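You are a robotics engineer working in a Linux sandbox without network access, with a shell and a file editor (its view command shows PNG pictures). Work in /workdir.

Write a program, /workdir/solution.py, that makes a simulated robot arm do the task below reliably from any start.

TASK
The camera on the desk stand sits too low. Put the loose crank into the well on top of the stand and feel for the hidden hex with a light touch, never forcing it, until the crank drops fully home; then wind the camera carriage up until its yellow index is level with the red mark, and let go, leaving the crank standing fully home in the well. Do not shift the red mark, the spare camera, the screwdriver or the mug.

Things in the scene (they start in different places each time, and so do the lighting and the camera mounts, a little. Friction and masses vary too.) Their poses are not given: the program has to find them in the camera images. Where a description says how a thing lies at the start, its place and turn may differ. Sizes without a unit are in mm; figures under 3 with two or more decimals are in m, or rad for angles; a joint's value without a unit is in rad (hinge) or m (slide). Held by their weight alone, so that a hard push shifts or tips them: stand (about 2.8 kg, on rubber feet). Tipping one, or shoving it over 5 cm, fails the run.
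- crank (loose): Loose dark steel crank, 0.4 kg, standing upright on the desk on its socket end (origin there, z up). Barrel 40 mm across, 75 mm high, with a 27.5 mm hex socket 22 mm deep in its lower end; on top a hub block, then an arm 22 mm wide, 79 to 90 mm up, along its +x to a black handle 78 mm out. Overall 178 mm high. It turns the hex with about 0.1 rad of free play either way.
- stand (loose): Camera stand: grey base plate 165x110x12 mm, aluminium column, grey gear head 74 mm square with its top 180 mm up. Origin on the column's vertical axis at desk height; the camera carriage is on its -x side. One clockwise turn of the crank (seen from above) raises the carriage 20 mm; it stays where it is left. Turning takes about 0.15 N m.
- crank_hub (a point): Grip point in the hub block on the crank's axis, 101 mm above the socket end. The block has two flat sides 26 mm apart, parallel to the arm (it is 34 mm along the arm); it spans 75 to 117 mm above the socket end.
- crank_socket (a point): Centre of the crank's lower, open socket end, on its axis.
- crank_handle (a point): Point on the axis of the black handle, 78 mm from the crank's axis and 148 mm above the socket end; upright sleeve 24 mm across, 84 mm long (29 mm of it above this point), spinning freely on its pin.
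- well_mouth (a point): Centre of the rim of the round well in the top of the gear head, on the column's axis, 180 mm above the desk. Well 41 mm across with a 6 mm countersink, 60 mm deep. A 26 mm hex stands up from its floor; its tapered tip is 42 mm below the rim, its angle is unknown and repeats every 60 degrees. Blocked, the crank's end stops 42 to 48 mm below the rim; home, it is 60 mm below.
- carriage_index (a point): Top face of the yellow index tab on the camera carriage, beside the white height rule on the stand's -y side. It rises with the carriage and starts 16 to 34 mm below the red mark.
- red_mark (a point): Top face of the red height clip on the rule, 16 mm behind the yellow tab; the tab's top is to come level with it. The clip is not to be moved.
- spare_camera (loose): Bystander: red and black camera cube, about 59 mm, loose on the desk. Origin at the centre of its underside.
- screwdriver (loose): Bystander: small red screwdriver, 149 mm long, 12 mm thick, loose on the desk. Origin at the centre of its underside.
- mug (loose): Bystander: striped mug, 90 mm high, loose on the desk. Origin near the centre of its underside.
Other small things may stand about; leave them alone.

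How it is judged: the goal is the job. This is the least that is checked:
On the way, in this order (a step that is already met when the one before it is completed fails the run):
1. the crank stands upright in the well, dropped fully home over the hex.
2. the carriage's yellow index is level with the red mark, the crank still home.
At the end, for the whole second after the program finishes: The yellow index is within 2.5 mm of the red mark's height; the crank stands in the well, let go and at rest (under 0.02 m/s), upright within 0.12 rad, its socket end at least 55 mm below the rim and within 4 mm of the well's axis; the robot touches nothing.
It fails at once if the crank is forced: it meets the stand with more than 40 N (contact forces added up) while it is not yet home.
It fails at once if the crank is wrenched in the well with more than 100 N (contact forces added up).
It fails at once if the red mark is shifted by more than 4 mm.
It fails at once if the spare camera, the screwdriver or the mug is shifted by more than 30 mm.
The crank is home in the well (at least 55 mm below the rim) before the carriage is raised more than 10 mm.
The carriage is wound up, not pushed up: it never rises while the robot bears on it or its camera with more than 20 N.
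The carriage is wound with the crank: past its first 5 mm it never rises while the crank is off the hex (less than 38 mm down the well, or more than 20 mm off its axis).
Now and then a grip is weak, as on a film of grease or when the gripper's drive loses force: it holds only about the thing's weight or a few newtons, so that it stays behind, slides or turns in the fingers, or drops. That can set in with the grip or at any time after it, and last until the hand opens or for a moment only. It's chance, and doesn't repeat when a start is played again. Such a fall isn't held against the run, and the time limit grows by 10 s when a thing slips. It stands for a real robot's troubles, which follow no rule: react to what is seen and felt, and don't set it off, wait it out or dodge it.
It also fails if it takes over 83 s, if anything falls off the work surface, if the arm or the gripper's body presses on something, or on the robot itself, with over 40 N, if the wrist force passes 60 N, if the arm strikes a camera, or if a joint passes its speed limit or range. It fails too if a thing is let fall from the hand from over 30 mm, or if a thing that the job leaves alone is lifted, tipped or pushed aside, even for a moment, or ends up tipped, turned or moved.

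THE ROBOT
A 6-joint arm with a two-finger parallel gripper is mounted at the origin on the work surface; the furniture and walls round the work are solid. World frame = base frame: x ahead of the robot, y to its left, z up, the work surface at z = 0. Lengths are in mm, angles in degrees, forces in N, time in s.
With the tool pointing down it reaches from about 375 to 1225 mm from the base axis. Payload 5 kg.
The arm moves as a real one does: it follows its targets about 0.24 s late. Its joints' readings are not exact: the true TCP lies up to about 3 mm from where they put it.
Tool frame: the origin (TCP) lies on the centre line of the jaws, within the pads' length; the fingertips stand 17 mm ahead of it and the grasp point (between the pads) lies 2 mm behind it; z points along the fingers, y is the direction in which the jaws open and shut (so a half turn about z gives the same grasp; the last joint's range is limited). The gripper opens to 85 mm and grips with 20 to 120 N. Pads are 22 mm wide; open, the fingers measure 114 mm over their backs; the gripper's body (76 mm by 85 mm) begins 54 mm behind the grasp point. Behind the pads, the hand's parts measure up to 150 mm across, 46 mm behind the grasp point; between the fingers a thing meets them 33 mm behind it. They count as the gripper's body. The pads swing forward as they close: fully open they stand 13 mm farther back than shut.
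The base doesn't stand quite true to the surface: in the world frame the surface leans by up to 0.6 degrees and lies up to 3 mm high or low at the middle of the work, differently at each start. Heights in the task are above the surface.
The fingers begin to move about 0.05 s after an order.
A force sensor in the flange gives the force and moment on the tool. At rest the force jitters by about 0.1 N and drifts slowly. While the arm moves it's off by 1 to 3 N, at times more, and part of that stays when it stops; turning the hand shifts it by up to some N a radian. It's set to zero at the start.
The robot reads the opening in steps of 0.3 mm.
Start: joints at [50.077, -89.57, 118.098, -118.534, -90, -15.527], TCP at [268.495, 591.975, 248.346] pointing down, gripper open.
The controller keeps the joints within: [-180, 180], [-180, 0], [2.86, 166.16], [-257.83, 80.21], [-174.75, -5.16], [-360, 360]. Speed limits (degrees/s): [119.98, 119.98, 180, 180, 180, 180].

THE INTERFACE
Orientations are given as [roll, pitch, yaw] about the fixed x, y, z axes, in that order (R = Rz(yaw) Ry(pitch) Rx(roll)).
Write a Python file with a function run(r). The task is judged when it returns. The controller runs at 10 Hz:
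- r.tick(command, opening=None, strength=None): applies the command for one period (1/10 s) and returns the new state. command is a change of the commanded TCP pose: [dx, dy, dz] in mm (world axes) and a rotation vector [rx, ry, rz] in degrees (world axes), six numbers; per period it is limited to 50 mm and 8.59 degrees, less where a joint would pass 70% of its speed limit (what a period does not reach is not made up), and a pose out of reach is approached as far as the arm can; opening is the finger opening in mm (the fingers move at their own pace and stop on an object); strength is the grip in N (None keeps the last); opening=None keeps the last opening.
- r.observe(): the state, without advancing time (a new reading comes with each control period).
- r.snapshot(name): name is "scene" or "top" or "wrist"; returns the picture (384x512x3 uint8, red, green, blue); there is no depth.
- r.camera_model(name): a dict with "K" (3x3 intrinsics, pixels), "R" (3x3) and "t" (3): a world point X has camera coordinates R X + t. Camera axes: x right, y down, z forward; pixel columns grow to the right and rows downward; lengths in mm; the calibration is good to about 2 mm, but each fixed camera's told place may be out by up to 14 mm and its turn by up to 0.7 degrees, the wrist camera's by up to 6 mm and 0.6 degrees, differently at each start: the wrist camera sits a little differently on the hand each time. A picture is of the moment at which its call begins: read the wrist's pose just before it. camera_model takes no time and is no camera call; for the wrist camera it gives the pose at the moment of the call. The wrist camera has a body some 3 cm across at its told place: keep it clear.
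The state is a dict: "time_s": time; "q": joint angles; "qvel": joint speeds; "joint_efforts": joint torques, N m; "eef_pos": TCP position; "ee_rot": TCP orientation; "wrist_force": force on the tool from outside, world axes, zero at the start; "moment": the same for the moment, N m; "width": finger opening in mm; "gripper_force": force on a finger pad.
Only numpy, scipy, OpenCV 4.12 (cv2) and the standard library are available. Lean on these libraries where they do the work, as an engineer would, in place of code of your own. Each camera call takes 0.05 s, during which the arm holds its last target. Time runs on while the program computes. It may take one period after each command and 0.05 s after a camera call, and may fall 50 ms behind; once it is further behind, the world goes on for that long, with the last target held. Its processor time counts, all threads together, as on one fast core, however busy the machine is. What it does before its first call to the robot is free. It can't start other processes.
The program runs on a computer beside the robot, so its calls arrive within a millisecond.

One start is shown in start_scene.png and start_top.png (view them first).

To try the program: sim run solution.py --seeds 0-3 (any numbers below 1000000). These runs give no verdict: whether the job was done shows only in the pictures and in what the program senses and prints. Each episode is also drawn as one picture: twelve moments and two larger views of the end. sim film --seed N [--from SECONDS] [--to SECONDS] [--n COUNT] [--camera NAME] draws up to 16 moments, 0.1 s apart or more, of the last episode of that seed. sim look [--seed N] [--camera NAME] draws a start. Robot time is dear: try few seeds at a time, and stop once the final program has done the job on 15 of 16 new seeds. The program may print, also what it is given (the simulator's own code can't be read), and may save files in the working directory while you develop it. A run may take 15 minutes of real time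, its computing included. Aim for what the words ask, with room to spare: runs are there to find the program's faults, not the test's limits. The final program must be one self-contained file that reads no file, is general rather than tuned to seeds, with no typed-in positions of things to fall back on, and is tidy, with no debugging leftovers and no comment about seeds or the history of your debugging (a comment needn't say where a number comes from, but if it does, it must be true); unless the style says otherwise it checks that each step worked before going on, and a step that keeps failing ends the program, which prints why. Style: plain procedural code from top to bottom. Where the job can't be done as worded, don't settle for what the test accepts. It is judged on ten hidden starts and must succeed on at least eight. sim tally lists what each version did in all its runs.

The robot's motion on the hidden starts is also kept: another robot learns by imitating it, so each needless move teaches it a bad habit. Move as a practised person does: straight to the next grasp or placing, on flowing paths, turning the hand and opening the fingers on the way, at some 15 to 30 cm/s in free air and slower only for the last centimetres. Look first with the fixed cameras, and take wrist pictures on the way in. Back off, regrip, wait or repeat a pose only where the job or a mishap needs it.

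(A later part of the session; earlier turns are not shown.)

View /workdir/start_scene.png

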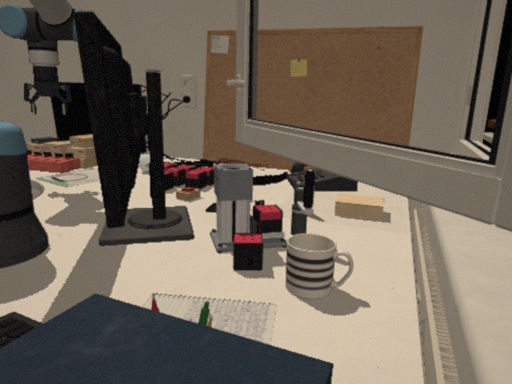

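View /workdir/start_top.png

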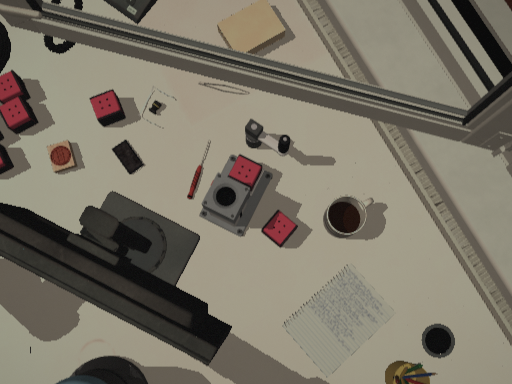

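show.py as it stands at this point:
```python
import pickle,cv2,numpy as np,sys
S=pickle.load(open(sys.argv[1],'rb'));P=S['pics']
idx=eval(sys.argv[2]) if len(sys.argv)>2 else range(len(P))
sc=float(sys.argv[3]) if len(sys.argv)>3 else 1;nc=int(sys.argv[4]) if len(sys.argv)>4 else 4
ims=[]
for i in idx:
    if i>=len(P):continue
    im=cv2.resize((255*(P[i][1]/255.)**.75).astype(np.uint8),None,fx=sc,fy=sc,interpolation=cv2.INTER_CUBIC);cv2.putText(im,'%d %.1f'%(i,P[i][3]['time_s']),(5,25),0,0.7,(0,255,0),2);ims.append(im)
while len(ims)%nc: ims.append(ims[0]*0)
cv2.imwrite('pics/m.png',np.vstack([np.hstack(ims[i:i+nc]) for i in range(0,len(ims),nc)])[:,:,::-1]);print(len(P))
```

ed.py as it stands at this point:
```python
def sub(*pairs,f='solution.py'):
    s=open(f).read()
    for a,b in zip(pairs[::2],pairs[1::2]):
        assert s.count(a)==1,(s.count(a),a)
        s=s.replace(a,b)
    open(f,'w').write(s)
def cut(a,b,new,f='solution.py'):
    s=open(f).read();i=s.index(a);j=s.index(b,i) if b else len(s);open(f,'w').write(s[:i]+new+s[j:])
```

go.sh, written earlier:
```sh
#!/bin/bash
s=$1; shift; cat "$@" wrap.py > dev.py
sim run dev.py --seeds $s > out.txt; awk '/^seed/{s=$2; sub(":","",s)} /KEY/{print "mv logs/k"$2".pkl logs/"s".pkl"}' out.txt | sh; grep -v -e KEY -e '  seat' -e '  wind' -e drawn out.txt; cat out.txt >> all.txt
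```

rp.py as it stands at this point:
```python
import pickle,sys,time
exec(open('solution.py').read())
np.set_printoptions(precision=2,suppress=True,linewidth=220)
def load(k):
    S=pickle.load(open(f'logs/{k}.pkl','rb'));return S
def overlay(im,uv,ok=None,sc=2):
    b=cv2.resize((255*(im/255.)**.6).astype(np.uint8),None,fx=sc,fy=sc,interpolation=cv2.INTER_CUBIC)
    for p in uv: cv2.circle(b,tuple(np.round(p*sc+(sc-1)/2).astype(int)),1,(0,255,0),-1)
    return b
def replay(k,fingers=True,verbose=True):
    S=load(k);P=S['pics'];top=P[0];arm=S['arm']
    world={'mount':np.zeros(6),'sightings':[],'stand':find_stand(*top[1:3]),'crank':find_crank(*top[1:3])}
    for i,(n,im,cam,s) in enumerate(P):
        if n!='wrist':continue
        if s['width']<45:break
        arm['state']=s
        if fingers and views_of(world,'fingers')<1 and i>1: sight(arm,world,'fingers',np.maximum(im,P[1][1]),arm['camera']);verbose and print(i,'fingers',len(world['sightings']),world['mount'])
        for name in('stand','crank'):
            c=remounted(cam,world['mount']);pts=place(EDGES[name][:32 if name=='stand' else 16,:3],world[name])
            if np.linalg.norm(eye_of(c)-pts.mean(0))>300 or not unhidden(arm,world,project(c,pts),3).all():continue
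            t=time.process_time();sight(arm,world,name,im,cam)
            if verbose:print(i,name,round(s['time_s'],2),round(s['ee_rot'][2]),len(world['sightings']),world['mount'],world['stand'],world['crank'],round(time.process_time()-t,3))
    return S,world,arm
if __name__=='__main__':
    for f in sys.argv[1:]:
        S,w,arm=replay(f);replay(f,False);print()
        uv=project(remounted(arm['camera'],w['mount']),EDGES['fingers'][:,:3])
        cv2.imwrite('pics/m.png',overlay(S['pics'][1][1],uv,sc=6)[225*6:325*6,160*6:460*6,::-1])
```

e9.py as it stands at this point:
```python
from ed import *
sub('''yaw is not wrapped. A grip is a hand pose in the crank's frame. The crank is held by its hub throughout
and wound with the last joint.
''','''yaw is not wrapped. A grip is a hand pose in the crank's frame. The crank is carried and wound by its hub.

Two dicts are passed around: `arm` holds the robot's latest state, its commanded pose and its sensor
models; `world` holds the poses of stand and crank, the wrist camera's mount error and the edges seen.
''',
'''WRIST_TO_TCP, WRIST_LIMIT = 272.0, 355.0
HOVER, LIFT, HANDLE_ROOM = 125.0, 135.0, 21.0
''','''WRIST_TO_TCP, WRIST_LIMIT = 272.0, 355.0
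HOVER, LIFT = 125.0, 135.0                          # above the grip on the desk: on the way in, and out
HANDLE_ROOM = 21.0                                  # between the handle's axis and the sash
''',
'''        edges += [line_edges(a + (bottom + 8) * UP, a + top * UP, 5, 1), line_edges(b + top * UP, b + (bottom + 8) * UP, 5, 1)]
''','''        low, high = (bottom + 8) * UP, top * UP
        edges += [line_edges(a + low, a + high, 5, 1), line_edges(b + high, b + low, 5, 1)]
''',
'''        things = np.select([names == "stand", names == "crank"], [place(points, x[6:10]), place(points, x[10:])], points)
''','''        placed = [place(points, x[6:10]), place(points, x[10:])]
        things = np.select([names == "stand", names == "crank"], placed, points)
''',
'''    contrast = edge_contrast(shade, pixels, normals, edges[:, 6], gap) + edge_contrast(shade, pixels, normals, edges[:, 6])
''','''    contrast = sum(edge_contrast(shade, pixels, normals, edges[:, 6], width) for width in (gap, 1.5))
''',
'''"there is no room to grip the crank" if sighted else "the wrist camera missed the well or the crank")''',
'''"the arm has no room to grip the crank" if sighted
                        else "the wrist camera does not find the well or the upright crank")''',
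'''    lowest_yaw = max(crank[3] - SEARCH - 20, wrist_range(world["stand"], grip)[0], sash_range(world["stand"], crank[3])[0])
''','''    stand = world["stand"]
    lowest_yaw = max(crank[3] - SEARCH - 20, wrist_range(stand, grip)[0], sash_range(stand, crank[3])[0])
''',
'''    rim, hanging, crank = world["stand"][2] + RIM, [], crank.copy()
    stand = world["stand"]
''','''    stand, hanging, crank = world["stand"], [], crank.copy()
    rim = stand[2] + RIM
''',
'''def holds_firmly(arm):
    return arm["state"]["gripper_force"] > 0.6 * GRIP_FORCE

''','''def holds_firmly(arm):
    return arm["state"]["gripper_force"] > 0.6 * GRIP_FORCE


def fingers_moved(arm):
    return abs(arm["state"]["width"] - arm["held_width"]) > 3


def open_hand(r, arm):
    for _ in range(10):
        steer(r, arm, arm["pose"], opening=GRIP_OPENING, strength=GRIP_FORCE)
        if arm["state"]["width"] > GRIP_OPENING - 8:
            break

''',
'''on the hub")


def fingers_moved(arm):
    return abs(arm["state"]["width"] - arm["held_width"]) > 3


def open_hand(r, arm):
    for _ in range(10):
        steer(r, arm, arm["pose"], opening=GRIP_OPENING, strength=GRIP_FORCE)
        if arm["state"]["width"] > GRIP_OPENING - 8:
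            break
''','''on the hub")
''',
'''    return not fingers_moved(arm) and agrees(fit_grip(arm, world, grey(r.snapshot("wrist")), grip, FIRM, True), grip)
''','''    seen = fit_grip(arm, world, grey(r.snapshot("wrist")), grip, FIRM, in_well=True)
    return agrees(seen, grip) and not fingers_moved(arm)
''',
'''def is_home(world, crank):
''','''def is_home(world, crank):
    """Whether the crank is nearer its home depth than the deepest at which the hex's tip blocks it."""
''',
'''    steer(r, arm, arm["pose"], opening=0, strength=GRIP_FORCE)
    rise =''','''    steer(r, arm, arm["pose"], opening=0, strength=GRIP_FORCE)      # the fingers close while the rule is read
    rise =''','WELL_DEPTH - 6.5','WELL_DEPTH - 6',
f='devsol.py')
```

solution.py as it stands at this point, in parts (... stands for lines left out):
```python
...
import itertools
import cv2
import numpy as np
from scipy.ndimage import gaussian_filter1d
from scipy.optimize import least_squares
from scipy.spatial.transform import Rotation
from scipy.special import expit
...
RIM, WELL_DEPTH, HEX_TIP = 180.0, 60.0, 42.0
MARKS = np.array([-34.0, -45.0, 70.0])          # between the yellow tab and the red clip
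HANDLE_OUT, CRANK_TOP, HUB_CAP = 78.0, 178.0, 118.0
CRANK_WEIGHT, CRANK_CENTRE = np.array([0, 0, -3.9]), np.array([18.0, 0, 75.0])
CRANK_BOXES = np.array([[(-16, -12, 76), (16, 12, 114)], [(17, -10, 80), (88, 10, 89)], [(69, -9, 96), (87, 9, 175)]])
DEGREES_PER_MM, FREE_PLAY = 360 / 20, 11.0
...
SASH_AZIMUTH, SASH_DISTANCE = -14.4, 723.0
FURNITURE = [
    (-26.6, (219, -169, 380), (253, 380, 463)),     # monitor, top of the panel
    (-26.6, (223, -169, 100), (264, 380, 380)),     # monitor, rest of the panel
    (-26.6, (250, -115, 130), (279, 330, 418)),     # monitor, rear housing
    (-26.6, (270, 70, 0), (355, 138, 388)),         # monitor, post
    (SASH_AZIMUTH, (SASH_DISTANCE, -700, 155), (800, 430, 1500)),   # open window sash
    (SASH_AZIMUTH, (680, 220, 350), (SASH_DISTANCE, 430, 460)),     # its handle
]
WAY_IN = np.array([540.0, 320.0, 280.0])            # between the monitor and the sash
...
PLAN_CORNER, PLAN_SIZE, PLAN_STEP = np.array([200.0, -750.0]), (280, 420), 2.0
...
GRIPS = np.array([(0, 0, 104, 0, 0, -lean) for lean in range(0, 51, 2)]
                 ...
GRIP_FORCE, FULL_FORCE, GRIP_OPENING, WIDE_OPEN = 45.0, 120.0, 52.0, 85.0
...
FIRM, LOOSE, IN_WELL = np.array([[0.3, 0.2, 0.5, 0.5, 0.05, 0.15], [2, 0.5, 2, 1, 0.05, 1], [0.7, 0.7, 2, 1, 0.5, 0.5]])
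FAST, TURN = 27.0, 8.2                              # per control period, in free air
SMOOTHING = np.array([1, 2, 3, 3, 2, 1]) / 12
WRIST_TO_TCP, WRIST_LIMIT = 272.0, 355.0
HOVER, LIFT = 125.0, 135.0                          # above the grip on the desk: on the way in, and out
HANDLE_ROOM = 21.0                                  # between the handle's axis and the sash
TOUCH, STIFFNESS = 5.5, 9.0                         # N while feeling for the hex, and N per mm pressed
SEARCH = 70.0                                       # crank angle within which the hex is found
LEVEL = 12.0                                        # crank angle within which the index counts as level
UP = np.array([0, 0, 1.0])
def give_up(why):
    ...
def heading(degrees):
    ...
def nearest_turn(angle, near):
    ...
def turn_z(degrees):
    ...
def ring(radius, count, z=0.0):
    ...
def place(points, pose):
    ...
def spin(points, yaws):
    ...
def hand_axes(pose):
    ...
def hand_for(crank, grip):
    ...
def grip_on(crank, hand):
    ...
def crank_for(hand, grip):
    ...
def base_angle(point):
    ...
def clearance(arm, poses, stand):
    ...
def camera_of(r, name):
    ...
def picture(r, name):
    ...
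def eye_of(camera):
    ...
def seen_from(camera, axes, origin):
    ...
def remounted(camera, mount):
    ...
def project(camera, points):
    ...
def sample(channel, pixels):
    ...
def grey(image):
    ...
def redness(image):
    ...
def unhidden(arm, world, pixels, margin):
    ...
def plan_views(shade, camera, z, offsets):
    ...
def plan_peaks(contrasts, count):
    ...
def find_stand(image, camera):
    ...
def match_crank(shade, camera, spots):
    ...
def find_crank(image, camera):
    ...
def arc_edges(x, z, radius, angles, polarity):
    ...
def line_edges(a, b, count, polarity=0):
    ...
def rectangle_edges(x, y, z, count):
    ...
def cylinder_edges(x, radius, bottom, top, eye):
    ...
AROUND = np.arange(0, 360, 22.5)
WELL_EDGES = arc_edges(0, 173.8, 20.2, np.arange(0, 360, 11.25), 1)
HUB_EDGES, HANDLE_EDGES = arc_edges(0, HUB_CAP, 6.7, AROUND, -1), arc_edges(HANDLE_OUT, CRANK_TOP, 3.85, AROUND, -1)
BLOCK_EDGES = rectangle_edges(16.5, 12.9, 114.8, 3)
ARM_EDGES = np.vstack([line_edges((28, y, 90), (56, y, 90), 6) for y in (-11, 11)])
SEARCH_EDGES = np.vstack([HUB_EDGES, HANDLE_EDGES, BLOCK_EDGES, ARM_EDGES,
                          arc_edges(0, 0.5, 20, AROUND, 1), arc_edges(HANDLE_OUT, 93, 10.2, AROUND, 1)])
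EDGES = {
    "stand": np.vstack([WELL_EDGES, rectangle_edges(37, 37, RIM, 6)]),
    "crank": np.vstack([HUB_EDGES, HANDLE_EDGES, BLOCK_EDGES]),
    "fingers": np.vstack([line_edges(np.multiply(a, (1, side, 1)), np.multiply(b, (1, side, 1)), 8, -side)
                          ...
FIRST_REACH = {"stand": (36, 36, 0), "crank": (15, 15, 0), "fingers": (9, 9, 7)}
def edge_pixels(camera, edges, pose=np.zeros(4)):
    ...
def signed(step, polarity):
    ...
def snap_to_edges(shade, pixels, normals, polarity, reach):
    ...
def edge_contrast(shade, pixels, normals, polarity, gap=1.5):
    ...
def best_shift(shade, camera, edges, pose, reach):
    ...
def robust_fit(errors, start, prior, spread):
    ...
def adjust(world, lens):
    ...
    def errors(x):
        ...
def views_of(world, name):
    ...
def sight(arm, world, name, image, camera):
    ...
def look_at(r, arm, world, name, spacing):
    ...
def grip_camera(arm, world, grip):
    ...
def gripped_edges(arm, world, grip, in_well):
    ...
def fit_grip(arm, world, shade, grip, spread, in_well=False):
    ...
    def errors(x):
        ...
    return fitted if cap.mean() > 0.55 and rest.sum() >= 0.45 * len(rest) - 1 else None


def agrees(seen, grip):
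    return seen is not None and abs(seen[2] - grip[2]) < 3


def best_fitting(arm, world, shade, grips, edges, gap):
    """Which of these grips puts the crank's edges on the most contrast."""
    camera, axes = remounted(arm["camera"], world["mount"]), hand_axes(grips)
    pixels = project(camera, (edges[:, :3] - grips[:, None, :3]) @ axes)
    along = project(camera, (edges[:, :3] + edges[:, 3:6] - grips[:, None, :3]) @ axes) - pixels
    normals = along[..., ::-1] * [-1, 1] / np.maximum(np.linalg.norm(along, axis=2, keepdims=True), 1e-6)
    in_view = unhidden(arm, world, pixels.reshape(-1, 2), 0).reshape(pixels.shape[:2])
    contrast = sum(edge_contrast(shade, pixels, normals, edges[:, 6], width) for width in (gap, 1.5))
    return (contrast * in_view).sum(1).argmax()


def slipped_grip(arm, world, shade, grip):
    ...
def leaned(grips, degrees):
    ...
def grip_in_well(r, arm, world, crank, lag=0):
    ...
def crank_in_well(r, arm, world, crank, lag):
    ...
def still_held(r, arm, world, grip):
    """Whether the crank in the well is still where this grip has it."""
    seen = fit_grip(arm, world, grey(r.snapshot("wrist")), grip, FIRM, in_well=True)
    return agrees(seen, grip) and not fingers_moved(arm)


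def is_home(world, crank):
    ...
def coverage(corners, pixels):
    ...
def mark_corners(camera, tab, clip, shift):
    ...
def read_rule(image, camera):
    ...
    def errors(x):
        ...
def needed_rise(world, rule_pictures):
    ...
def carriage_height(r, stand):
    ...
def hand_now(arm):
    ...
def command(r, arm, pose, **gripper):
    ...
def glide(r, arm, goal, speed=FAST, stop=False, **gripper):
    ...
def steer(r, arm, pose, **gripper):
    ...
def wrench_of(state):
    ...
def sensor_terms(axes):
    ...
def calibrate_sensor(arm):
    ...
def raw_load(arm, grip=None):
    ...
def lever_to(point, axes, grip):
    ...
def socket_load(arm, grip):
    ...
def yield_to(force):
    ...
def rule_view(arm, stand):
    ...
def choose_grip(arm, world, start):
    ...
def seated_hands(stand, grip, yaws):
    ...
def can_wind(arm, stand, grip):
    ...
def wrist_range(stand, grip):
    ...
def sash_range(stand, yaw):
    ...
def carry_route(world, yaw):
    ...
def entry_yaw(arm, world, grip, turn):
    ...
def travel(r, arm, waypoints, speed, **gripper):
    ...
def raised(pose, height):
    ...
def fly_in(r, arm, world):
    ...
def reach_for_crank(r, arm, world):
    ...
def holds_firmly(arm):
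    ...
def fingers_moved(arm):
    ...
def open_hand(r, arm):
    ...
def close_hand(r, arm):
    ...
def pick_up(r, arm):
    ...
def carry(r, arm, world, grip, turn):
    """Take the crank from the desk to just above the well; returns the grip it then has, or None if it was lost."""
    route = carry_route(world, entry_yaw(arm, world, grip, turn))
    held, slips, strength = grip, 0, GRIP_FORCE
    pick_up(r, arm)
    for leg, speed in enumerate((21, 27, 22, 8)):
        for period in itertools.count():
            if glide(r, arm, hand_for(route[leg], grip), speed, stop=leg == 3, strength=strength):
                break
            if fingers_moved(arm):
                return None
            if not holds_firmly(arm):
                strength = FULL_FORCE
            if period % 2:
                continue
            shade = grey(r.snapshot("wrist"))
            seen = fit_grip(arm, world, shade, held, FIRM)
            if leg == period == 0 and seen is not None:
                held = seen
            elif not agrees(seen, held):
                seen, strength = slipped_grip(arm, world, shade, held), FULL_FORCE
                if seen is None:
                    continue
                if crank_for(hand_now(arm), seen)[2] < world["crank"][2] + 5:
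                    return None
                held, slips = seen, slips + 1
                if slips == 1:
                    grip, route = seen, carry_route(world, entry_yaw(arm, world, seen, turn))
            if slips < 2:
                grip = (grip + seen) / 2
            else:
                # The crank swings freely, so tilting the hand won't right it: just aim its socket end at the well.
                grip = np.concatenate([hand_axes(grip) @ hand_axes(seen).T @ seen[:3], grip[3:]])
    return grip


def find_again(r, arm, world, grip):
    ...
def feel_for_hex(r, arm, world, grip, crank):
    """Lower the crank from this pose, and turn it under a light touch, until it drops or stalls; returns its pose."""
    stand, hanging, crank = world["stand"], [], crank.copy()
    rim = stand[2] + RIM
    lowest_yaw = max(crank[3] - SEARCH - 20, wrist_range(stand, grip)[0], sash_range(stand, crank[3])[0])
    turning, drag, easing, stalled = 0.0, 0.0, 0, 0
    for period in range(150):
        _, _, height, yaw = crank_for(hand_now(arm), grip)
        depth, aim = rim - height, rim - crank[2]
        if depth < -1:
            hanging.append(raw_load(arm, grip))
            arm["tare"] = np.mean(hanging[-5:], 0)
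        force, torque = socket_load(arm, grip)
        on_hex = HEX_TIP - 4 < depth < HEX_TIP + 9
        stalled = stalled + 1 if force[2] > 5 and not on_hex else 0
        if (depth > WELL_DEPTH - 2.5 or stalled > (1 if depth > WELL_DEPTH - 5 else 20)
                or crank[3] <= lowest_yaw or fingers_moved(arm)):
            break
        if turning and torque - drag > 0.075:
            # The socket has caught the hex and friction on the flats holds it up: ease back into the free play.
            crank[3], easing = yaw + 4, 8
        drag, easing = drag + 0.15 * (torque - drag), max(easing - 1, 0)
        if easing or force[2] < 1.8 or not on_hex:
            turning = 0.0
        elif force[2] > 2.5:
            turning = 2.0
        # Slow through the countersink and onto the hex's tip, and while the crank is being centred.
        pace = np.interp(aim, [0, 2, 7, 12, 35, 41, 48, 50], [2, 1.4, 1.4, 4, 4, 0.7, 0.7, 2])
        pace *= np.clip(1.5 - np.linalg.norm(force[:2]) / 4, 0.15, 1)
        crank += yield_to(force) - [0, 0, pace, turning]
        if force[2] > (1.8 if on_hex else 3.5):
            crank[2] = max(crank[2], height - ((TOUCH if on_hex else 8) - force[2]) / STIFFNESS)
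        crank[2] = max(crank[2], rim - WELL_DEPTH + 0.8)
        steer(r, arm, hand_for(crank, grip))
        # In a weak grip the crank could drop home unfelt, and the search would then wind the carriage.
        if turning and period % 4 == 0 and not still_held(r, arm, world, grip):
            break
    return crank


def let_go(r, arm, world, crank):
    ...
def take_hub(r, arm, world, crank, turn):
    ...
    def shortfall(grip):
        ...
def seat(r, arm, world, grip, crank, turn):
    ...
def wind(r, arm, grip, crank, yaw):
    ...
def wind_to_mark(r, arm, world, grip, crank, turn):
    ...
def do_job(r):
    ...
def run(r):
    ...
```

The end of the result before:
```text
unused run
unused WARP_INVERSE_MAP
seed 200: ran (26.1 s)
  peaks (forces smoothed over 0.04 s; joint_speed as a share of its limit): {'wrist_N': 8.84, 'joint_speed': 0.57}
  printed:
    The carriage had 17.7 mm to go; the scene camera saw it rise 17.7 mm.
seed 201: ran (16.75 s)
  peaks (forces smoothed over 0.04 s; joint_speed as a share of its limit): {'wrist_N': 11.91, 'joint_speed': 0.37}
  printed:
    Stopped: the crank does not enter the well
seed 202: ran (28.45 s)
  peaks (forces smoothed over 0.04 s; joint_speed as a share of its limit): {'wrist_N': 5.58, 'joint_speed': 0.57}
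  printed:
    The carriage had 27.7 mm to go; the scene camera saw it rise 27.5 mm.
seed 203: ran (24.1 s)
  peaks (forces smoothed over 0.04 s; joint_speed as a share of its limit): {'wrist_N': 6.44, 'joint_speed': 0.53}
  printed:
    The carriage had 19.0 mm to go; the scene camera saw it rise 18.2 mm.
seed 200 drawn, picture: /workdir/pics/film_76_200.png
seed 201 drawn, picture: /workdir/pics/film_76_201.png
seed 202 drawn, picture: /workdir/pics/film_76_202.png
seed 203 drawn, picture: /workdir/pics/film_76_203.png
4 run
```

```bash
cd /workdir && ./go.sh 201 devsol.py post.py; grep -E "fit|seat" out.txt | cut -c1-120 | head -50; python show.py logs/201.pkl "[4,7,8,9,10,12,14,16,-6,-4,-2,-1]" 0.9 4
```

View /workdir/pics/m.png

```text
seed 201: ran (16.75 s)
  peaks (forces smoothed over 0.04 s; joint_speed as a share of its limit): {'wrist_N': 11.91, 'joint_speed': 0.37}
  printed:
    grip [  -5.4     0.    112.28 -180.      0.    -18.  ] 11 [ 613.01 -322.78  112.28   22.      0.    -18.  ]
    grip [  -5.4     0.    112.28 -180.      0.    -18.  ] 11 [ 613.01 -322.78  112.28   22.      0.    -18.  ]
    grip [  -5.4     0.    112.28 -180.      0.    -18.  ] 8 [ 614.87 -329.71  112.28   22.      0.    -18.  ]
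    [ 1.22 -0.98 -2.39 -0.05  0.34  0.61] [ 506.04 -102.42   -0.68  140.55] [ 609.39 -331.95   -0.53  202.34] [3, 5, 1] [  -5.15    0.    113.52 -180.      0.    -18.  ]
    16.6 16.6 16.4 16.2 16.1 room 8 entry 291 182 202 False
    SLIP
    room 4 entry 273 178 202 False
    NOT HOME
    Stopped: the crank does not enter the well
1 run
    fit 7.95 [  -5.02   -0.1   113.59 -179.77   -0.02  -17.95] 1.0 0.93 25.0 45
    fit 8.20 [  -5.05   -0.16  113.65 -179.41   -0.03  -17.89] 1.0 0.93 25.0 45
    fit 8.45 [  -5.03   -0.16  113.67 -179.41   -0.04  -17.92] 1.0 0.93 25.0 45
    fit 8.70 [  -5.04   -0.16  113.67 -179.4    -0.04  -17.92] 1.0 0.9 25.0 45
    fit 8.95 [  -5.06   -0.15  113.66 -179.39   -0.04  -17.9 ] 1.0 0.93 25.0 45
    fit 9.20 [  -5.08   -0.15  113.65 -179.4    -0.04  -17.91] 1.0 0.93 25.0 45
    fit 9.55 [  -5.03   -0.14  113.68 -179.4    -0.04  -17.91] 1.0 0.93 25.0 45
    fit 9.80 [  -5.06   -0.14  113.69 -179.4    -0.05  -17.9 ] 1.0 0.93 25.0 45
    fit 10.15 [  -5.07   -0.17  113.72 -179.42   -0.03  -17.87] 1.0 0.83 25.0 45
    fit 10.40 [  -5.1    -0.16  113.75 -179.4    -0.03  -17.94] 1.0 0.72 25.0 45
    fit 10.65 [  -5.1    -0.17  113.75 -179.42   -0.03  -17.91] 1.0 0.55 25.0 45
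    fit 10.65 [  -4.38   -0.03  112.21 -179.03   -0.05  -13.49] 1.0 0.75 25.0 45
    fit 10.90 [  -4.49   -0.07  112.81 -178.9    -0.07  -13.92] 1.0 0.91 23.2 123
    fit 11.15 [  -4.36   -0.1   112.57 -178.85   -0.04  -13.67] 1.0 0.94 23.2 123
    fit 11.40 [  -4.74   -0.17  113.28 -178.84   -0.04  -14.42] 1.0 0.77 23.2 123
    fit 11.65 [  -4.36   -0.05  112.56 -178.96   -0.07  -13.64] 1.0 0.88 23.2 123
      seat 11.80 d -9.5 aim -10.0 [-0. -0.  0.] 0.0 [ 506.02 -102.39  187.3   273.44]
      seat 11.95 d -9.6 aim -8.0 [ 0.02  0.08 -0.4 ] 0.0 [ 506.02 -102.39  185.3   273.44]
      seat 12.05 d -9.0 aim -6.0 [-0.    0.01 -0.27] -0.01 [ 506.02 -102.39  183.3   273.44]
      seat 12.15 d -7.7 aim -4.0 [ 0.    0.03 -0.02] -0.01 [ 506.02 -102.39  181.3   273.44]
      seat 12.25 d -6.1 aim -2.0 [-0.    0.15 -0.63] 0.0 [ 506.02 -102.39  179.3   273.44]
      seat 12.35 d -4.2 aim 0.0 [-0.01 -0.11  0.6 ] -0.0 [ 506.02 -102.39  177.3   273.44]
      seat 12.45 d -2.2 aim 2.0 [-0.02 -0.05  0.37] -0.0 [ 506.02 -102.39  175.9   273.44]
      seat 12.55 d -0.3 aim 3.4 [-0.01  0.02  0.18] 0.01 [ 506.02 -102.39  174.5   273.44]
      seat 12.65 d 1.5 aim 4.8 [0.03 0.6  1.47] 0.01 [ 506.02 -102.39  173.1   273.44]
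      seat 12.75 d 2.9 aim 6.2 [-0.62  3.9   7.1 ] -0.0 [ 506.   -102.25  176.3   273.44]
      seat 12.85 d 4.0 aim 3.0 [-1.1   7.24 12.79] -0.0 [ 505.96 -101.98  176.09  273.44]
      seat 12.95 d 4.1 aim 3.2 [-0.09  6.67  8.66] 0.02 [ 505.95 -101.74  175.88  273.44]
      seat 13.05 d 3.8 aim 3.4 [0.71 5.67 4.03] 0.03 [ 505.98 -101.53  175.67  273.44]
      seat 13.15 d 3.7 aim 3.7 [0.5  4.81 3.5 ] 0.03 [ 506.   -101.36  175.26  273.44]
      seat 13.25 d 3.7 aim 4.1 [0.52 4.42 3.2 ] 0.03 [ 506.02 -101.2   174.72  273.44]
      seat 13.35 d 3.8 aim 4.6 [0.06 4.26 4.88] 0.02 [ 506.02 -101.05  175.14  273.44]
      seat 13.45 d 4.0 aim 4.2 [-0.65  4.31  8.12] -0.0 [ 505.99 -100.9   175.31  273.44]
      seat 13.55 d 4.1 aim 4.0 [-0.77  4.05  8.1 ] -0.0 [ 505.97 -100.76  175.23  273.44]
      seat 13.65 d 4.1 aim 4.1 [-0.43  3.53  7.33] 0.01 [ 505.95 -100.63  175.16  273.44]
      seat 13.75 d 4.1 aim 4.2 [-0.23  3.15  6.52] 0.03 [ 505.95 -100.53  175.08  273.44]
      seat 13.85 d 4.1 aim 4.2 [-0.12  2.87  6.05] 0.01 [ 505.94 -100.43  175.01  273.44]
      seat 13.95 d 4.2 aim 4.3 [-0.    2.85  5.22] 0.02 [ 505.94 -100.34  174.86  273.44]
      seat 14.05 d 4.2 aim 4.5 [-0.03  2.69  5.44] 0.02 [ 505.94 -100.25  174.8   273.44]
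      seat 14.15 d 4.3 aim 4.5 [-0.12  2.71  5.32] 0.01 [ 505.94 -100.16  174.68  273.44]
      seat 14.25 d 4.4 aim 4.6 [-0.11  2.82  5.03] 0.02 [ 505.93 -100.07  174.56  273.44]
      seat 14.35 d 4.5 aim 4.8 [-0.14  2.75  5.31] 0.03 [505.93 -99.98 174.49 273.44]
      seat 14.45 d 4.6 aim 4.8 [-0.21  2.89  5.23] 0.02 [505.92 -99.88 174.38 273.44]
      seat 14.55 d 4.7 aim 4.9 [-0.18  2.91  5.06] 0.01 [505.92 -99.79 174.27 273.44]
      seat 14.65 d 4.8 aim 5.1 [-0.14  2.89  5.52] 0.02 [505.91 -99.69 174.22 273.44]
      seat 14.75 d 4.9 aim 5.1 [-0.13  3.    5.04] 0.01 [505.91 -99.59 174.07 273.44]
      seat 14.85 d 5.0 aim 5.3 [-0.12  2.86  5.52] -0.0 [505.9  -99.5  174.03 273.44]
      seat 14.95 d 5.1 aim 5.3 [-0.09  2.88  5.64] -0.0 [505.9  -99.4  173.95 273.44]
      seat 15.05 d 5.2 aim 5.4 [-0.11  2.87  5.85] 0.01 [505.9  -99.31 173.89 273.44]
      seat 15.15 d 5.3 aim 5.4 [-0.04  2.87  5.16] -0.0 [505.89 -99.21 173.73 273.44]
31
```

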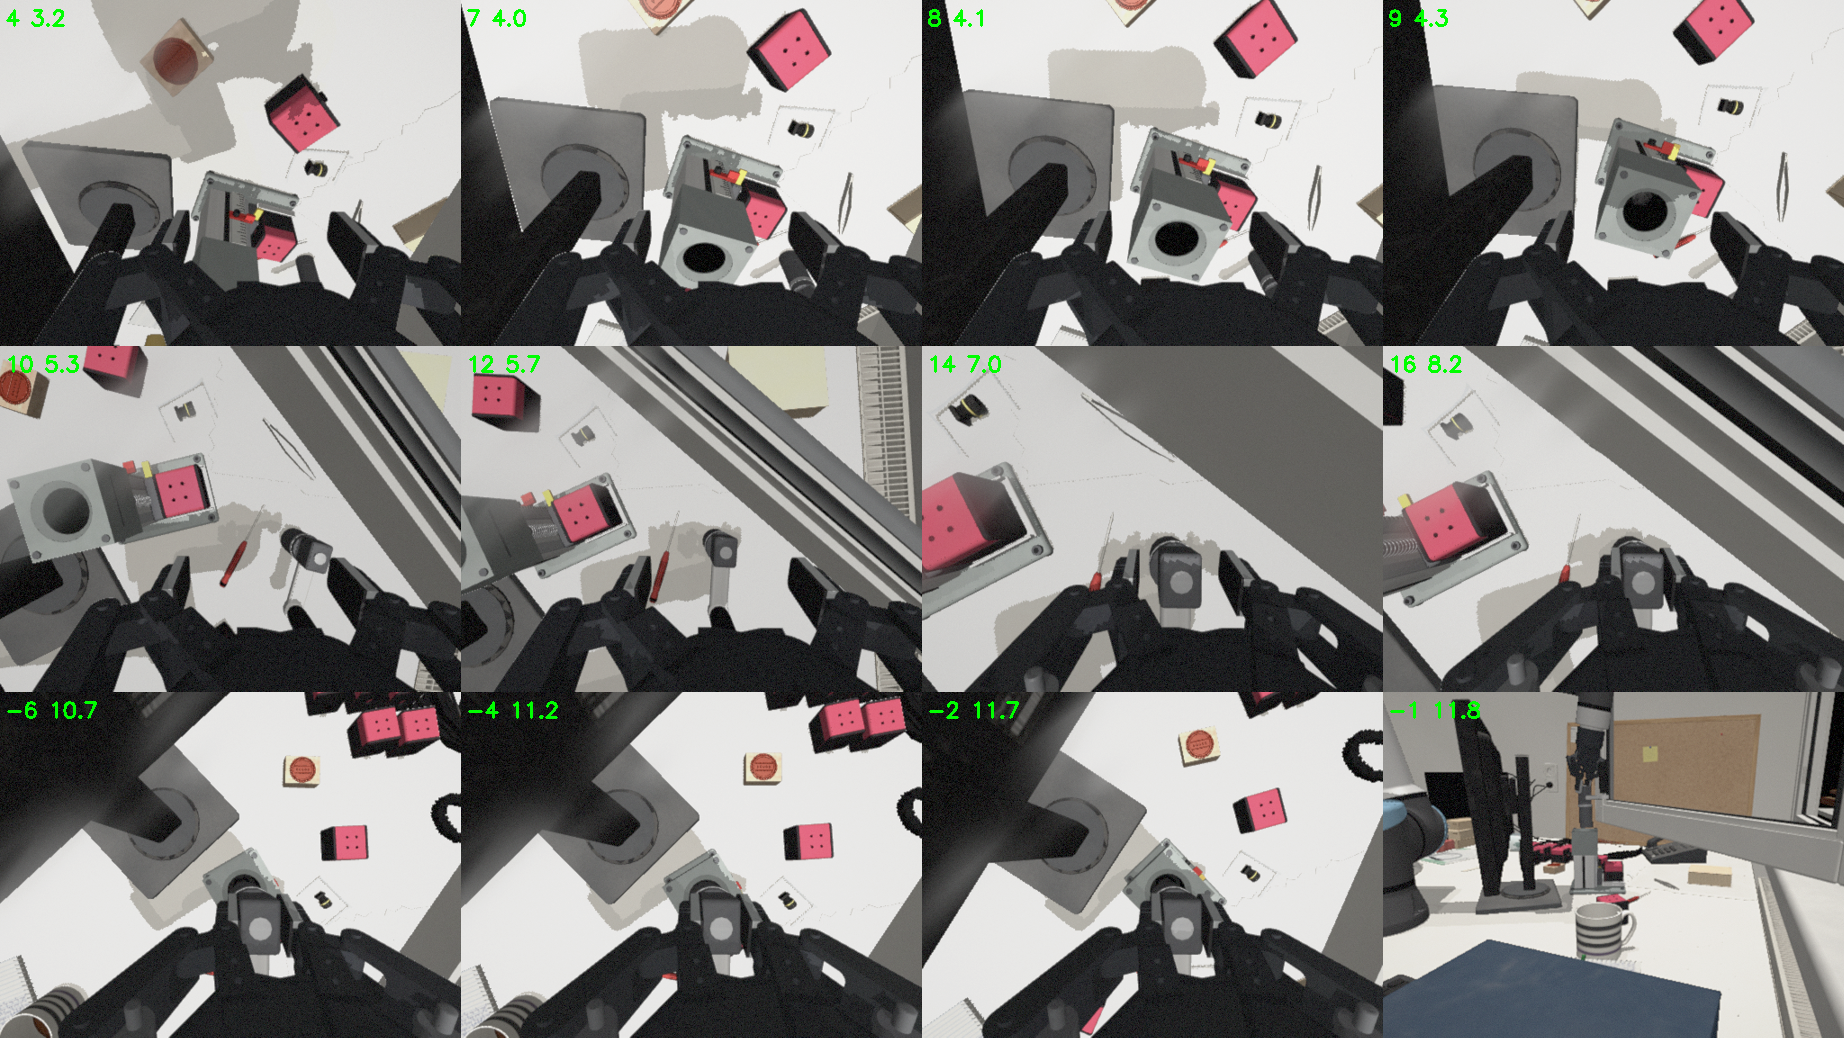

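```bash
cd /workdir && cat > e10.py <<'E'
from ed import *
sub('''def best_fitting(''','''def cap_in_place(arm, world, shade, grip):
    """Whether the hub's cap is where this grip has it: the crank can neither slide nor swing without moving it."""
    pixels, normals = edge_pixels(grip_camera(arm, world, grip), HUB_EDGES)
    found, good = snap_to_edges(shade, pixels, normals, HUB_EDGES[:, 6], 4)
    return np.mean(good & (np.linalg.norm(found - pixels, axis=1) < 1.5)) > 0.6


def best_fitting(''',
'''            elif not agrees(seen, held):
''','''            elif not agrees(seen, held):
                if cap_in_place(arm, world, shade, held):
                    print("UNCLEAR")  # DEV
                    continue
''',
'''    seen = fit_grip(arm, world, grey(r.snapshot("wrist")), grip, FIRM, in_well=True)
    return agrees(seen, grip) and not fingers_moved(arm)
''','''    shade = grey(r.snapshot("wrist"))
    return not fingers_moved(arm) and (cap_in_place(arm, world, shade, grip)
                                       or agrees(fit_grip(arm, world, shade, grip, FIRM, in_well=True), grip))
''','WELL_DEPTH - 5 else 20','WELL_DEPTH - 5 else 45',f='devsol.py')
sub("'solution.py'","'devsol.py'",f='rp.py')
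E
python e10.py; cat > z12.py <<'E'
from rp import *
import io,contextlib,glob
for k in sys.argv[1:]:
    S=load(k);arm,w=S['arm'],S['world'];held=None;o=[]
    for n,im,cam,s in S['pics']:
        if n=='scene':break
        if n!='wrist' or s['width']>30:continue
        arm['state']=s;sh=grey(im)
        with contextlib.redirect_stdout(io.StringIO()):
            if held is None:
                g=grip_on(w['crank'],hand_now(arm));g[2]-=4;g[1]=0;g[3]=180*round(g[3]/180);held=fit_grip(arm,w,sh,g,FIRM)
                if held is None: held=slipped_grip(arm,w,sh,g)
                if held is None:break
            px,nm=edge_pixels(grip_camera(arm,w,held),HUB_EDGES);f,good=snap_to_edges(sh,px,nm,HUB_EDGES[:,6],4)
            seen=fit_grip(arm,w,sh,held,FIRM)
        o.append('%d%s'%(100*np.mean(good&(np.linalg.norm(f-px,axis=1)<1.5)),'' if agrees(seen,held) else '!'))
    print(k,*o)
E
python z12.py 201 100 101 102 103 2 10 11 13 22 18 7 0 4 8 104
```

```text
201 100 100 100 100 100 100 100 100 100 100 100! 100 100 100! 100!
100 100 100 100 93 100 100 100 100 100 93 93 87 87 87!
101
102 100 100 100 100 100 100 100 100 100 100
103 100 100 100 100 100 100 93 100 100 100 100 100
2 100 100 100 100 100 100 93 93 100 100 100 100
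10 100 100 100 100 100 100 100 93 100 100 100 100 100
11 100 100 100 100 100 100 100 100 100! 100 100 100
13 100 100 100 100 100 100 100 100 100 100 100 100
22 100 100 100 100 100 100 100 100 100 100 100
18 100 100 100 100 100 100 100 100 100 100
7 100 100 100 100! 100
0 100 100 100 100 100 100
4 100 100 100 100 100
8 100 100 100 100 100 100
104 100 100 87 100 0! 6!
```

```bash
cd /workdir && grep -v '# DEV' devsol.py > solution.py; python -c "import solution"; sim run solution.py --seeds 201,300-303
```

```text
seed 201: ran (26.65 s)
  peaks (forces smoothed over 0.04 s; joint_speed as a share of its limit): {'wrist_N': 4.55, 'joint_speed': 0.45}
  printed:
    The carriage had 16.4 mm to go; the scene camera saw it rise 15.8 mm.
seed 300: ran (25.15 s)
  peaks (forces smoothed over 0.04 s; joint_speed as a share of its limit): {'wrist_N': 6.4, 'joint_speed': 0.6}
  printed:
    The carriage had 15.8 mm to go; the scene camera saw it rise 15.5 mm.
seed 301: ran (23.7 s)
  peaks (forces smoothed over 0.04 s; joint_speed as a share of its limit): {'wrist_N': 4.71, 'joint_speed': 0.45}
  printed:
    The carriage had 19.8 mm to go; the scene camera saw it rise 19.0 mm.
seed 302: ran (26.55 s)
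  peaks (forces smoothed over 0.04 s; joint_speed as a share of its limit): {'wrist_N': 10.28, 'joint_speed': 0.46}
  printed:
    The carriage had 26.5 mm to go; the scene camera saw it rise 25.8 mm.
seed 303: ran (26.85 s)
  peaks (forces smoothed over 0.04 s; joint_speed as a share of its limit): {'wrist_N': 26.49, 'joint_speed': 0.55}
  printed:
    The carriage had 28.3 mm to go; the scene camera saw it rise 28.1 mm.
seed 201 drawn, picture: /workdir/pics/film_82_201.png
seed 300 drawn, picture: /workdir/pics/film_82_300.png
seed 301 drawn, picture: /workdir/pics/film_82_301.png
seed 302 drawn, picture: /workdir/pics/film_82_302.png
seed 303 drawn, picture: /workdir/pics/film_82_303.png
5 run
```

View /workdir/pics/film_82_303.png

```bash
cd /workdir && ./go.sh 303 devsol.py post.py; python - <<'E'
import pickle,numpy as np
S=pickle.load(open('/workdir/logs/303.pkl','rb'))
print([(round(s['time_s'],2),round(np.linalg.norm(s['wrist_force']))) for c,s in S['log'] if np.linalg.norm(s['wrist_force'])>9])
E
grep -E "seat|wind" out.txt | cut -c1-120 | head -75
```

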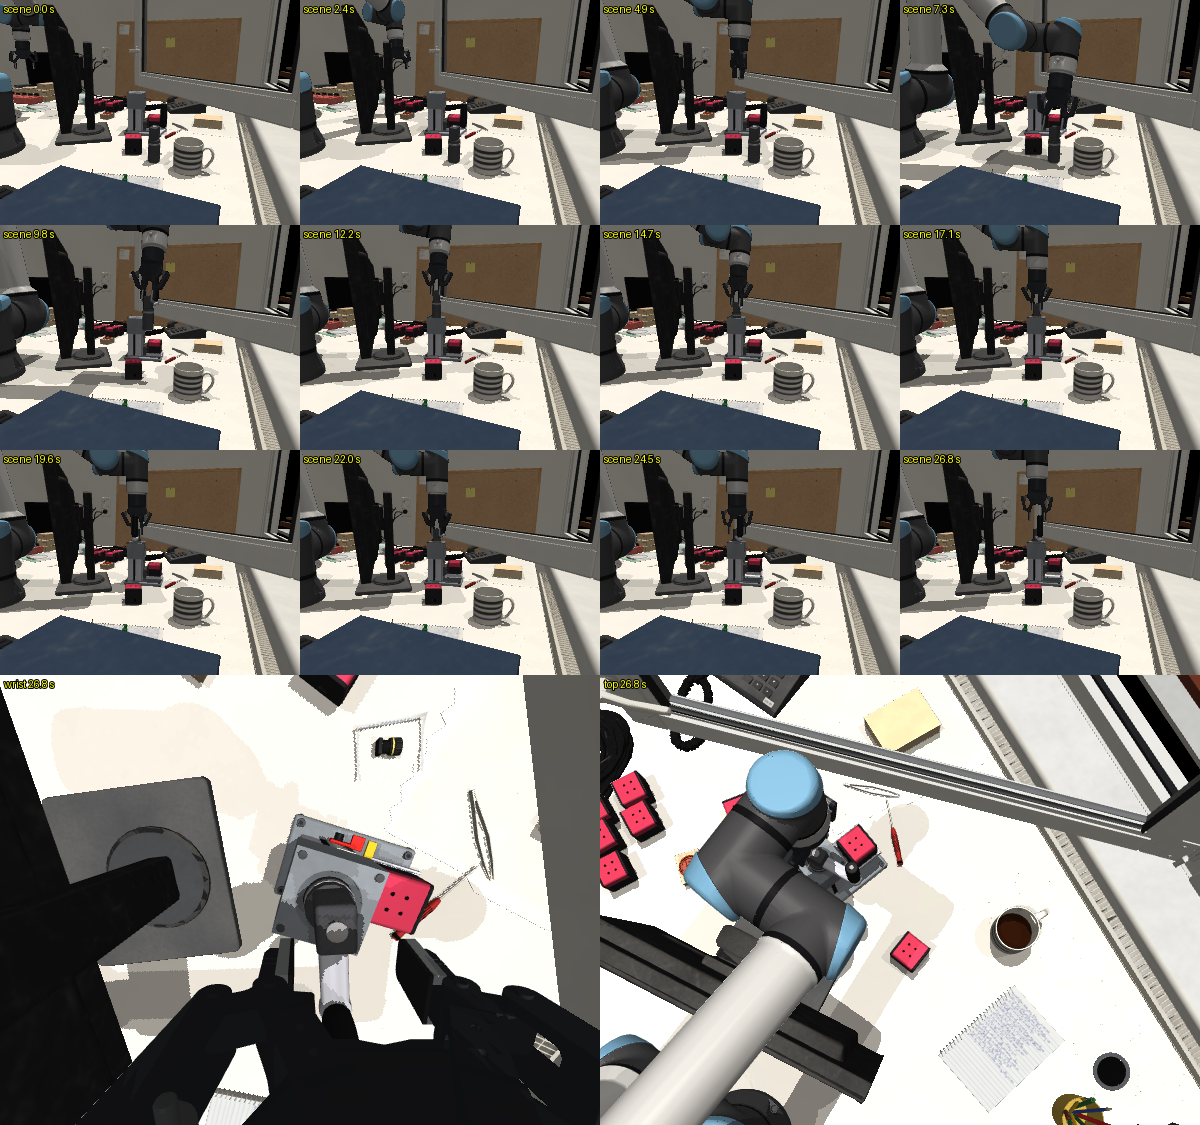

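```text
seed 303: ran (35.25 s)
  peaks (forces smoothed over 0.04 s; joint_speed as a share of its limit): {'wrist_N': 26.49, 'joint_speed': 0.55}
  printed:
    grip [ -3.27   0.   110.44 180.     0.   -14.  ] 20 [ 381.77 -427.22  110.44  202.      0.    -14.  ]
    grip [ -3.27   0.   110.44 180.     0.   -14.  ] 20 [ 381.77 -427.22  110.44  202.      0.    -14.  ]
    grip [ -5.4    0.   112.28 180.     0.   -18.  ] 16 [ 365.71 -422.65  112.28  202.      0.    -18.  ]
    grip [ -5.4    0.   112.28 180.     0.   -18.  ] 16 [ 364.83 -426.79  113.14  202.76    0.    -18.  ]
    [-3.38  2.16  0.58 -0.41  0.05  0.25] [ 519.54 -150.19   -3.65  129.9 ] [ 370.36 -425.11    0.37   23.23] [3, 5, 1] [ -5.4    0.   112.28 180.     0.   -18.  ]
    27.6 28.1 28.4 28.6 29.0 room 40 entry 37 34 23 False
    let go 15.7 [  0.06  -0.57 120.    37.91]
    let go 24.4 [   1.13   -0.1   120.   -480.78]
    The carriage had 28.3 mm to go; the scene camera saw it rise 28.1 mm.
    done 25.5
    LEVEL [79.87 78.81] -1.06
    LEVEL [81.13 80.48] -0.65
1 run
[(4.7, 11), (4.85, 10), (5.0, 10), (5.1, 11), (5.2, 12), (5.3, 11), (5.4, 10), (5.55, 11), (5.7, 12), (5.8, 12), (5.95, 11), (6.05, 13), (6.2, 13), (6.3, 13), (6.45, 13), (6.55, 13), (6.65, 13), (6.8, 13), (6.9, 13), (7.0, 13), (7.1, 12), (7.2, 12), (7.3, 12), (7.4, 13), (7.5, 14), (7.6, 13), (7.75, 13), (7.85, 13), (7.95, 14), (8.05, 14), (8.15, 14), (8.25, 14), (8.35, 13), (8.45, 13), (8.55, 13), (8.7, 14), (8.8, 13), (8.9, 15), (9.05, 13), (9.15, 14), (9.3, 10), (9.4, 11), (9.55, 14), (9.65, 11), (9.8, 13), (9.9, 14), (10.0, 14), (10.15, 14), (10.25, 14), (10.4, 15), (10.5, 13), (10.6, 13), (10.75, 11), (10.85, 12), (11.0, 14), (11.1, 14), (11.25, 14), (11.35, 14), (11.5, 13), (11.65, 14), (11.75, 14), (11.85, 14), (11.95, 14), (12.05, 14), (12.15, 13), (12.25, 13), (12.35, 13), (12.45, 13), (12.55, 13), (12.65, 13), (12.75, 13), (12.85, 12), (12.95, 14), (13.05, 12), (13.15, 13), (13.25, 12), (13.35, 12), (13.45, 12), (13.55, 13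), (13.65, 12), (13.75, 13), (13.85, 11), (13.95, 12), (14.05, 12), (14.15, 13), (14.25, 13), (14.35, 12), (14.45, 12), (14.55, 12), (14.65, 12), (14.75, 13), (14.85, 13), (14.95, 13), (15.05, 13), (15.15, 13), (15.25, 16), (15.35, 33), (15.5, 13), (15.6, 13), (15.7, 13), (15.85, 13), (15.95, 13), (16.05, 12), (16.15, 14), (16.25, 13), (16.35, 13), (16.45, 13), (16.55, 13), (16.65, 13), (16.75, 13), (16.85, 13), (16.95, 13), (17.05, 14), (17.15, 14), (17.25, 13), (17.35, 15), (17.45, 17), (17.55, 19), (17.65, 19), (17.75, 19), (17.85, 19), (17.95, 17), (18.05, 16), (18.15, 15), (18.25, 14), (18.35, 16), (18.45, 15), (18.55, 14), (18.65, 14), (18.75, 11), (18.85, 11), (18.95, 11), (20.15, 9), (20.45, 10), (20.55, 9), (20.65, 11), (20.75, 12), (20.85, 10), (20.95, 12), (21.05, 11), (21.15, 12), (21.25, 15), (21.35, 14), (21.45, 12), (21.55, 12), (21.65, 13), (21.75, 12), (21.85, 14), (21.95, 13), (22.05, 13), (22.15, 12), (22.25, 11), (22.35, 12), (22.45, 13), (22.55, 10), (22.65, 11), (22.95, 9), (27.45, 10), (27.55, 11), (27.65, 11), (27.75, 11), (27.85, 12), (27.95, 11), (28.05, 12), (28.15, 14), (28.25, 12), (28.35, 13), (28.45, 13), (28.55, 13), (28.65, 14), (28.75, 13), (28.85, 13), (28.95, 13), (29.05, 12), (29.15, 13), (29.25, 12), (29.35, 10), (29.45, 11), (29.55, 11), (29.65, 10)]
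      seat 11.50 d -11.4 aim -10.1 [-0.  0.  0.] 0.0 [ 519.37 -150.4   184.47   37.48]
      seat 11.65 d -10.2 aim -8.1 [-0.05 -0.    0.01] 0.01 [ 519.37 -150.4   182.47   37.48]
      seat 11.75 d -9.4 aim -6.1 [-0.01 -0.01  0.05] 0.0 [ 519.37 -150.4   180.47   37.48]
      seat 11.85 d -7.9 aim -4.1 [-0.06 -0.07 -0.38] -0.0 [ 519.37 -150.4   178.47   37.48]
      seat 11.95 d -6.2 aim -2.1 [-0.09 -0.11 -0.36] -0.01 [ 519.37 -150.4   176.47   37.48]
      seat 12.05 d -4.3 aim -0.1 [ 0.06 -0.    0.3 ] -0.02 [ 519.37 -150.4   174.47   37.48]
      seat 12.15 d -2.4 aim 1.9 [0.05 0.02 0.15] -0.01 [ 519.37 -150.4   173.04   37.48]
      seat 12.25 d -0.4 aim 3.3 [0.13 0.07 0.43] -0.02 [ 519.37 -150.4   171.64   37.48]
      seat 12.35 d 1.5 aim 4.7 [ 0.01 -0.01 -0.12] -0.01 [ 519.37 -150.4   170.24   37.48]
      seat 12.45 d 3.1 aim 6.1 [ 0.27 -0.24  0.3 ] 0.01 [ 519.37 -150.4   168.84   37.48]
      seat 12.55 d 4.5 aim 7.5 [ 0.09 -0.51 -1.01] 0.01 [ 519.37 -150.4   167.17   37.48]
      seat 12.65 d 6.0 aim 9.2 [ 0.28 -0.43 -0.16] 0.01 [ 519.37 -150.4   164.63   37.48]
      seat 12.75 d 7.5 aim 11.7 [ 0.32 -0.4   0.05] 0.0 [ 519.37 -150.4   160.78   37.48]
      seat 12.85 d 9.3 aim 15.6 [ 0.31 -0.37  0.13] -0.01 [ 519.37 -150.4   156.78   37.48]
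      seat 12.95 d 11.9 aim 19.6 [ 0.17 -0.36 -0.31] 0.02 [ 519.37 -150.4   152.78   37.48]
      seat 13.05 d 15.2 aim 23.6 [ 0.25 -0.41 -0.11] -0.01 [ 519.37 -150.4   148.78   37.48]
      seat 13.15 d 18.9 aim 27.6 [ 0.39 -0.29  0.44] 0.0 [ 519.37 -150.4   144.78   37.48]
      seat 13.25 d 22.7 aim 31.6 [ 0.34 -0.43  0.18] -0.03 [ 519.37 -150.4   140.78   37.48]
      seat 13.35 d 26.7 aim 35.6 [ 0.53 -0.52  0.37] -0.0 [ 519.38 -150.41  137.09   37.48]
      seat 13.45 d 30.6 aim 39.3 [ 0.42 -0.61 -0.15] 0.01 [ 519.38 -150.41  135.44   37.48]
      seat 13.55 d 34.5 aim 40.9 [ 0.55 -0.59  0.18] 0.0 [ 519.39 -150.42  134.69   37.48]
      seat 13.65 d 37.7 aim 41.7 [ 0.52 -0.73 -0.1 ] 0.0 [ 519.4  -150.44  133.99   37.48]
      seat 13.75 d 39.8 aim 42.4 [ 0.36 -0.94  1.75] 0.01 [ 519.41 -150.45  133.29   37.48]
      seat 13.85 d 41.1 aim 43.1 [ 1.1  -1.66  0.19] -0.01 [ 519.44 -150.5   132.59   37.48]
      seat 13.95 d 42.1 aim 43.8 [ 1.17 -1.48  0.82] 0.01 [ 519.47 -150.55  131.89   37.48]
      seat 14.05 d 42.9 aim 44.5 [ 1.08 -1.37  0.82] 0.01 [ 519.51 -150.59  131.19   37.48]
      seat 14.15 d 43.7 aim 45.2 [ 0.9  -1.26  0.5 ] 0.02 [ 519.53 -150.62  130.49   37.48]
      seat 14.25 d 44.4 aim 45.9 [ 0.76 -1.18  0.2 ] 0.02 [ 519.55 -150.65  129.79   37.48]
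      seat 14.35 d 45.2 aim 46.6 [ 0.72 -1.04  0.36] 0.01 [ 519.57 -150.68  129.09   37.48]
      seat 14.45 d 45.9 aim 47.3 [ 0.59 -1.01 -0.  ] -0.0 [ 519.58 -150.7   128.39   37.48]
      seat 14.55 d 46.6 aim 48.0 [ 0.62 -0.81  0.47] 0.0 [ 519.59 -150.72  127.69   37.48]
      seat 14.65 d 47.3 aim 48.7 [ 0.5  -0.78  0.12] -0.0 [ 519.6  -150.73  126.56   37.48]
      seat 14.75 d 48.0 aim 49.8 [ 0.39 -0.72 -0.05] 0.01 [ 519.61 -150.74  124.69   37.48]
      seat 14.85 d 48.9 aim 51.7 [ 0.36 -0.6   0.26] 0.01 [ 519.61 -150.75  122.69   37.48]
      seat 14.95 d 50.1 aim 53.7 [ 0.24 -0.61  0.02] 0.01 [ 519.61 -150.75  120.69   37.48]
      seat 15.05 d 51.6 aim 55.7 [ 0.26 -0.55 -0.02] 0.0 [ 519.62 -150.76  118.69   37.48]
      seat 15.15 d 53.5 aim 57.7 [ 0.38 -0.46  0.66] 0.01 [ 519.62 -150.76  117.15   37.48]
      seat 15.25 d 55.4 aim 59.2 [-1.08  0.24 11.63] -0.04 [ 519.59 -150.76  121.39   37.48]
      wind 17.05 38 [-0.92 -0.47  7.02] -0.02 [ 519.59 -150.76] [0. 0.] 25.284
      wind 17.15 36 [-0.88 -0.53  6.83] -0.0 [ 519.58 -150.76] [-0.01  0.  ] 25.284
      wind 17.25 33 [ 0.05 -0.41  5.87] 0.01 [ 519.57 -150.77] [-0.01  0.  ] 25.284
      wind 17.35 29 [-0.81  0.21  6.16] 0.06 [ 519.57 -150.77] [-0.01  0.  ] 25.284
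      wind 17.45 23 [-2.67  0.98  7.66] 0.1 [ 519.56 -150.77] [-0.02  0.  ] 25.284
      wind 17.55 15 [-3.95  2.31  9.23] 0.23 [ 519.51 -150.75] [-0.04  0.02] 25.284
      wind 17.65 7 [-4.01  2.97  9.31] 0.23 [ 519.43 -150.7 ] [-0.07  0.06] 25.284
      wind 17.75 -1 [-3.6   3.5   9.07] 0.21 [ 519.34 -150.63] [-0.11  0.1 ] 25.284
      wind 17.85 -9 [-2.83  3.88  9.5 ] 0.18 [ 519.26 -150.56] [-0.15  0.13] 25.284
      wind 17.95 -17 [-1.82  4.25  6.67] 0.16 [ 519.2  -150.47] [-0.19  0.17] 25.284
      wind 18.05 -26 [-0.66  4.66  4.65] 0.13 [ 519.16 -150.38] [-0.22  0.21] 25.284
      wind 18.15 -34 [0.5 5.  3.8] 0.1 [ 519.15 -150.28] [-0.25  0.25] 25.284
      wind 18.25 -42 [1.47 5.19 1.42] 0.09 [ 519.16 -150.18] [-0.27  0.3 ] 25.284
      wind 18.35 -50 [2.41 5.26 2.57] 0.06 [ 519.19 -150.06] [-0.3   0.35] 25.284
      wind 18.45 -58 [3.11 5.22 0.84] 0.05 [ 519.24 -149.95] [-0.32  0.41] 25.284
      wind 18.55 -67 [3.75 5.02 1.14] -0.01 [ 519.31 -149.83] [-0.36  0.47] 25.284
      wind 18.65 -75 [4.25 4.67 1.58] -0.04 [ 519.4  -149.72] [-0.39  0.53] 25.284
      wind 18.75 -83 [ 4.65  4.23 -0.09] -0.07 [ 519.49 -149.62] [-0.43  0.59] 25.284
      wind 18.85 -91 [ 4.86  3.77 -0.79] -0.1 [ 519.59 -149.52] [-0.47  0.64] 25.284
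      wind 18.95 -99 [ 4.94  3.33 -1.86] -0.11 [ 519.7  -149.44] [-0.51  0.69] 25.284
      wind 19.05 -108 [ 4.97  2.85 -0.6 ] -0.13 [ 519.81 -149.37] [-0.56  0.74] 25.284
      wind 19.15 -116 [ 4.95  2.45 -0.12] -0.14 [ 519.92 -149.31] [-0.6   0.78] 25.284
      wind 19.25 -124 [4.91 2.06 0.2 ] -0.18 [ 520.03 -149.25] [-0.65  0.82] 25.284
      wind 19.35 -132 [ 4.86  1.64 -0.47] -0.16 [ 520.13 -149.21] [-0.7   0.85] 25.284
      wind 19.45 -140 [ 4.78  1.27 -1.42] -0.18 [ 520.24 -149.17] [-0.75  0.88] 25.284
      wind 19.55 -149 [ 4.68  0.94 -1.38] -0.18 [ 520.34 -149.14] [-0.79  0.9 ] 25.284
      wind 19.65 -157 [ 4.58  0.64 -2.6 ] -0.2 [ 520.44 -149.12] [-0.84  0.92] 25.284
      wind 19.75 -165 [ 4.48  0.18 -1.44] -0.17 [ 520.54 -149.11] [-0.89  0.93] 25.284
      wind 19.85 -173 [ 4.39 -0.33 -2.85] -0.17 [ 520.63 -149.11] [-0.94  0.94] 25.284
      wind 19.95 -181 [ 4.35 -0.77 -2.36] -0.16 [ 520.73 -149.11] [-0.98  0.95] 25.284
      wind 20.05 -190 [ 4.22 -1.08 -2.61] -0.14 [ 520.82 -149.13] [-1.03  0.96] 25.284
      wind 20.15 -198 [ 4.08 -1.38 -3.98] -0.11 [ 520.91 -149.15] [-1.08  0.96] 25.284
      wind 20.25 -206 [ 3.92 -1.64 -3.87] -0.09 [ 521.   -149.18] [-1.12  0.96] 25.284
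      wind 20.35 -214 [ 3.72 -1.86 -3.61] -0.07 [ 521.08 -149.22] [-1.17  0.96] 25.284
      wind 20.45 -222 [ 3.5  -2.13 -3.51] -0.02 [ 521.16 -149.26] [-1.21  0.96] 25.284
      wind 20.55 -231 [ 3.23 -2.32 -2.19] -0.01 [ 521.23 -149.3 ] [-1.25  0.95] 25.284
      wind 20.65 -239 [ 2.99 -2.58 -2.55] 0.02 [ 521.3  -149.35] [-1.29  0.94] 25.284
```

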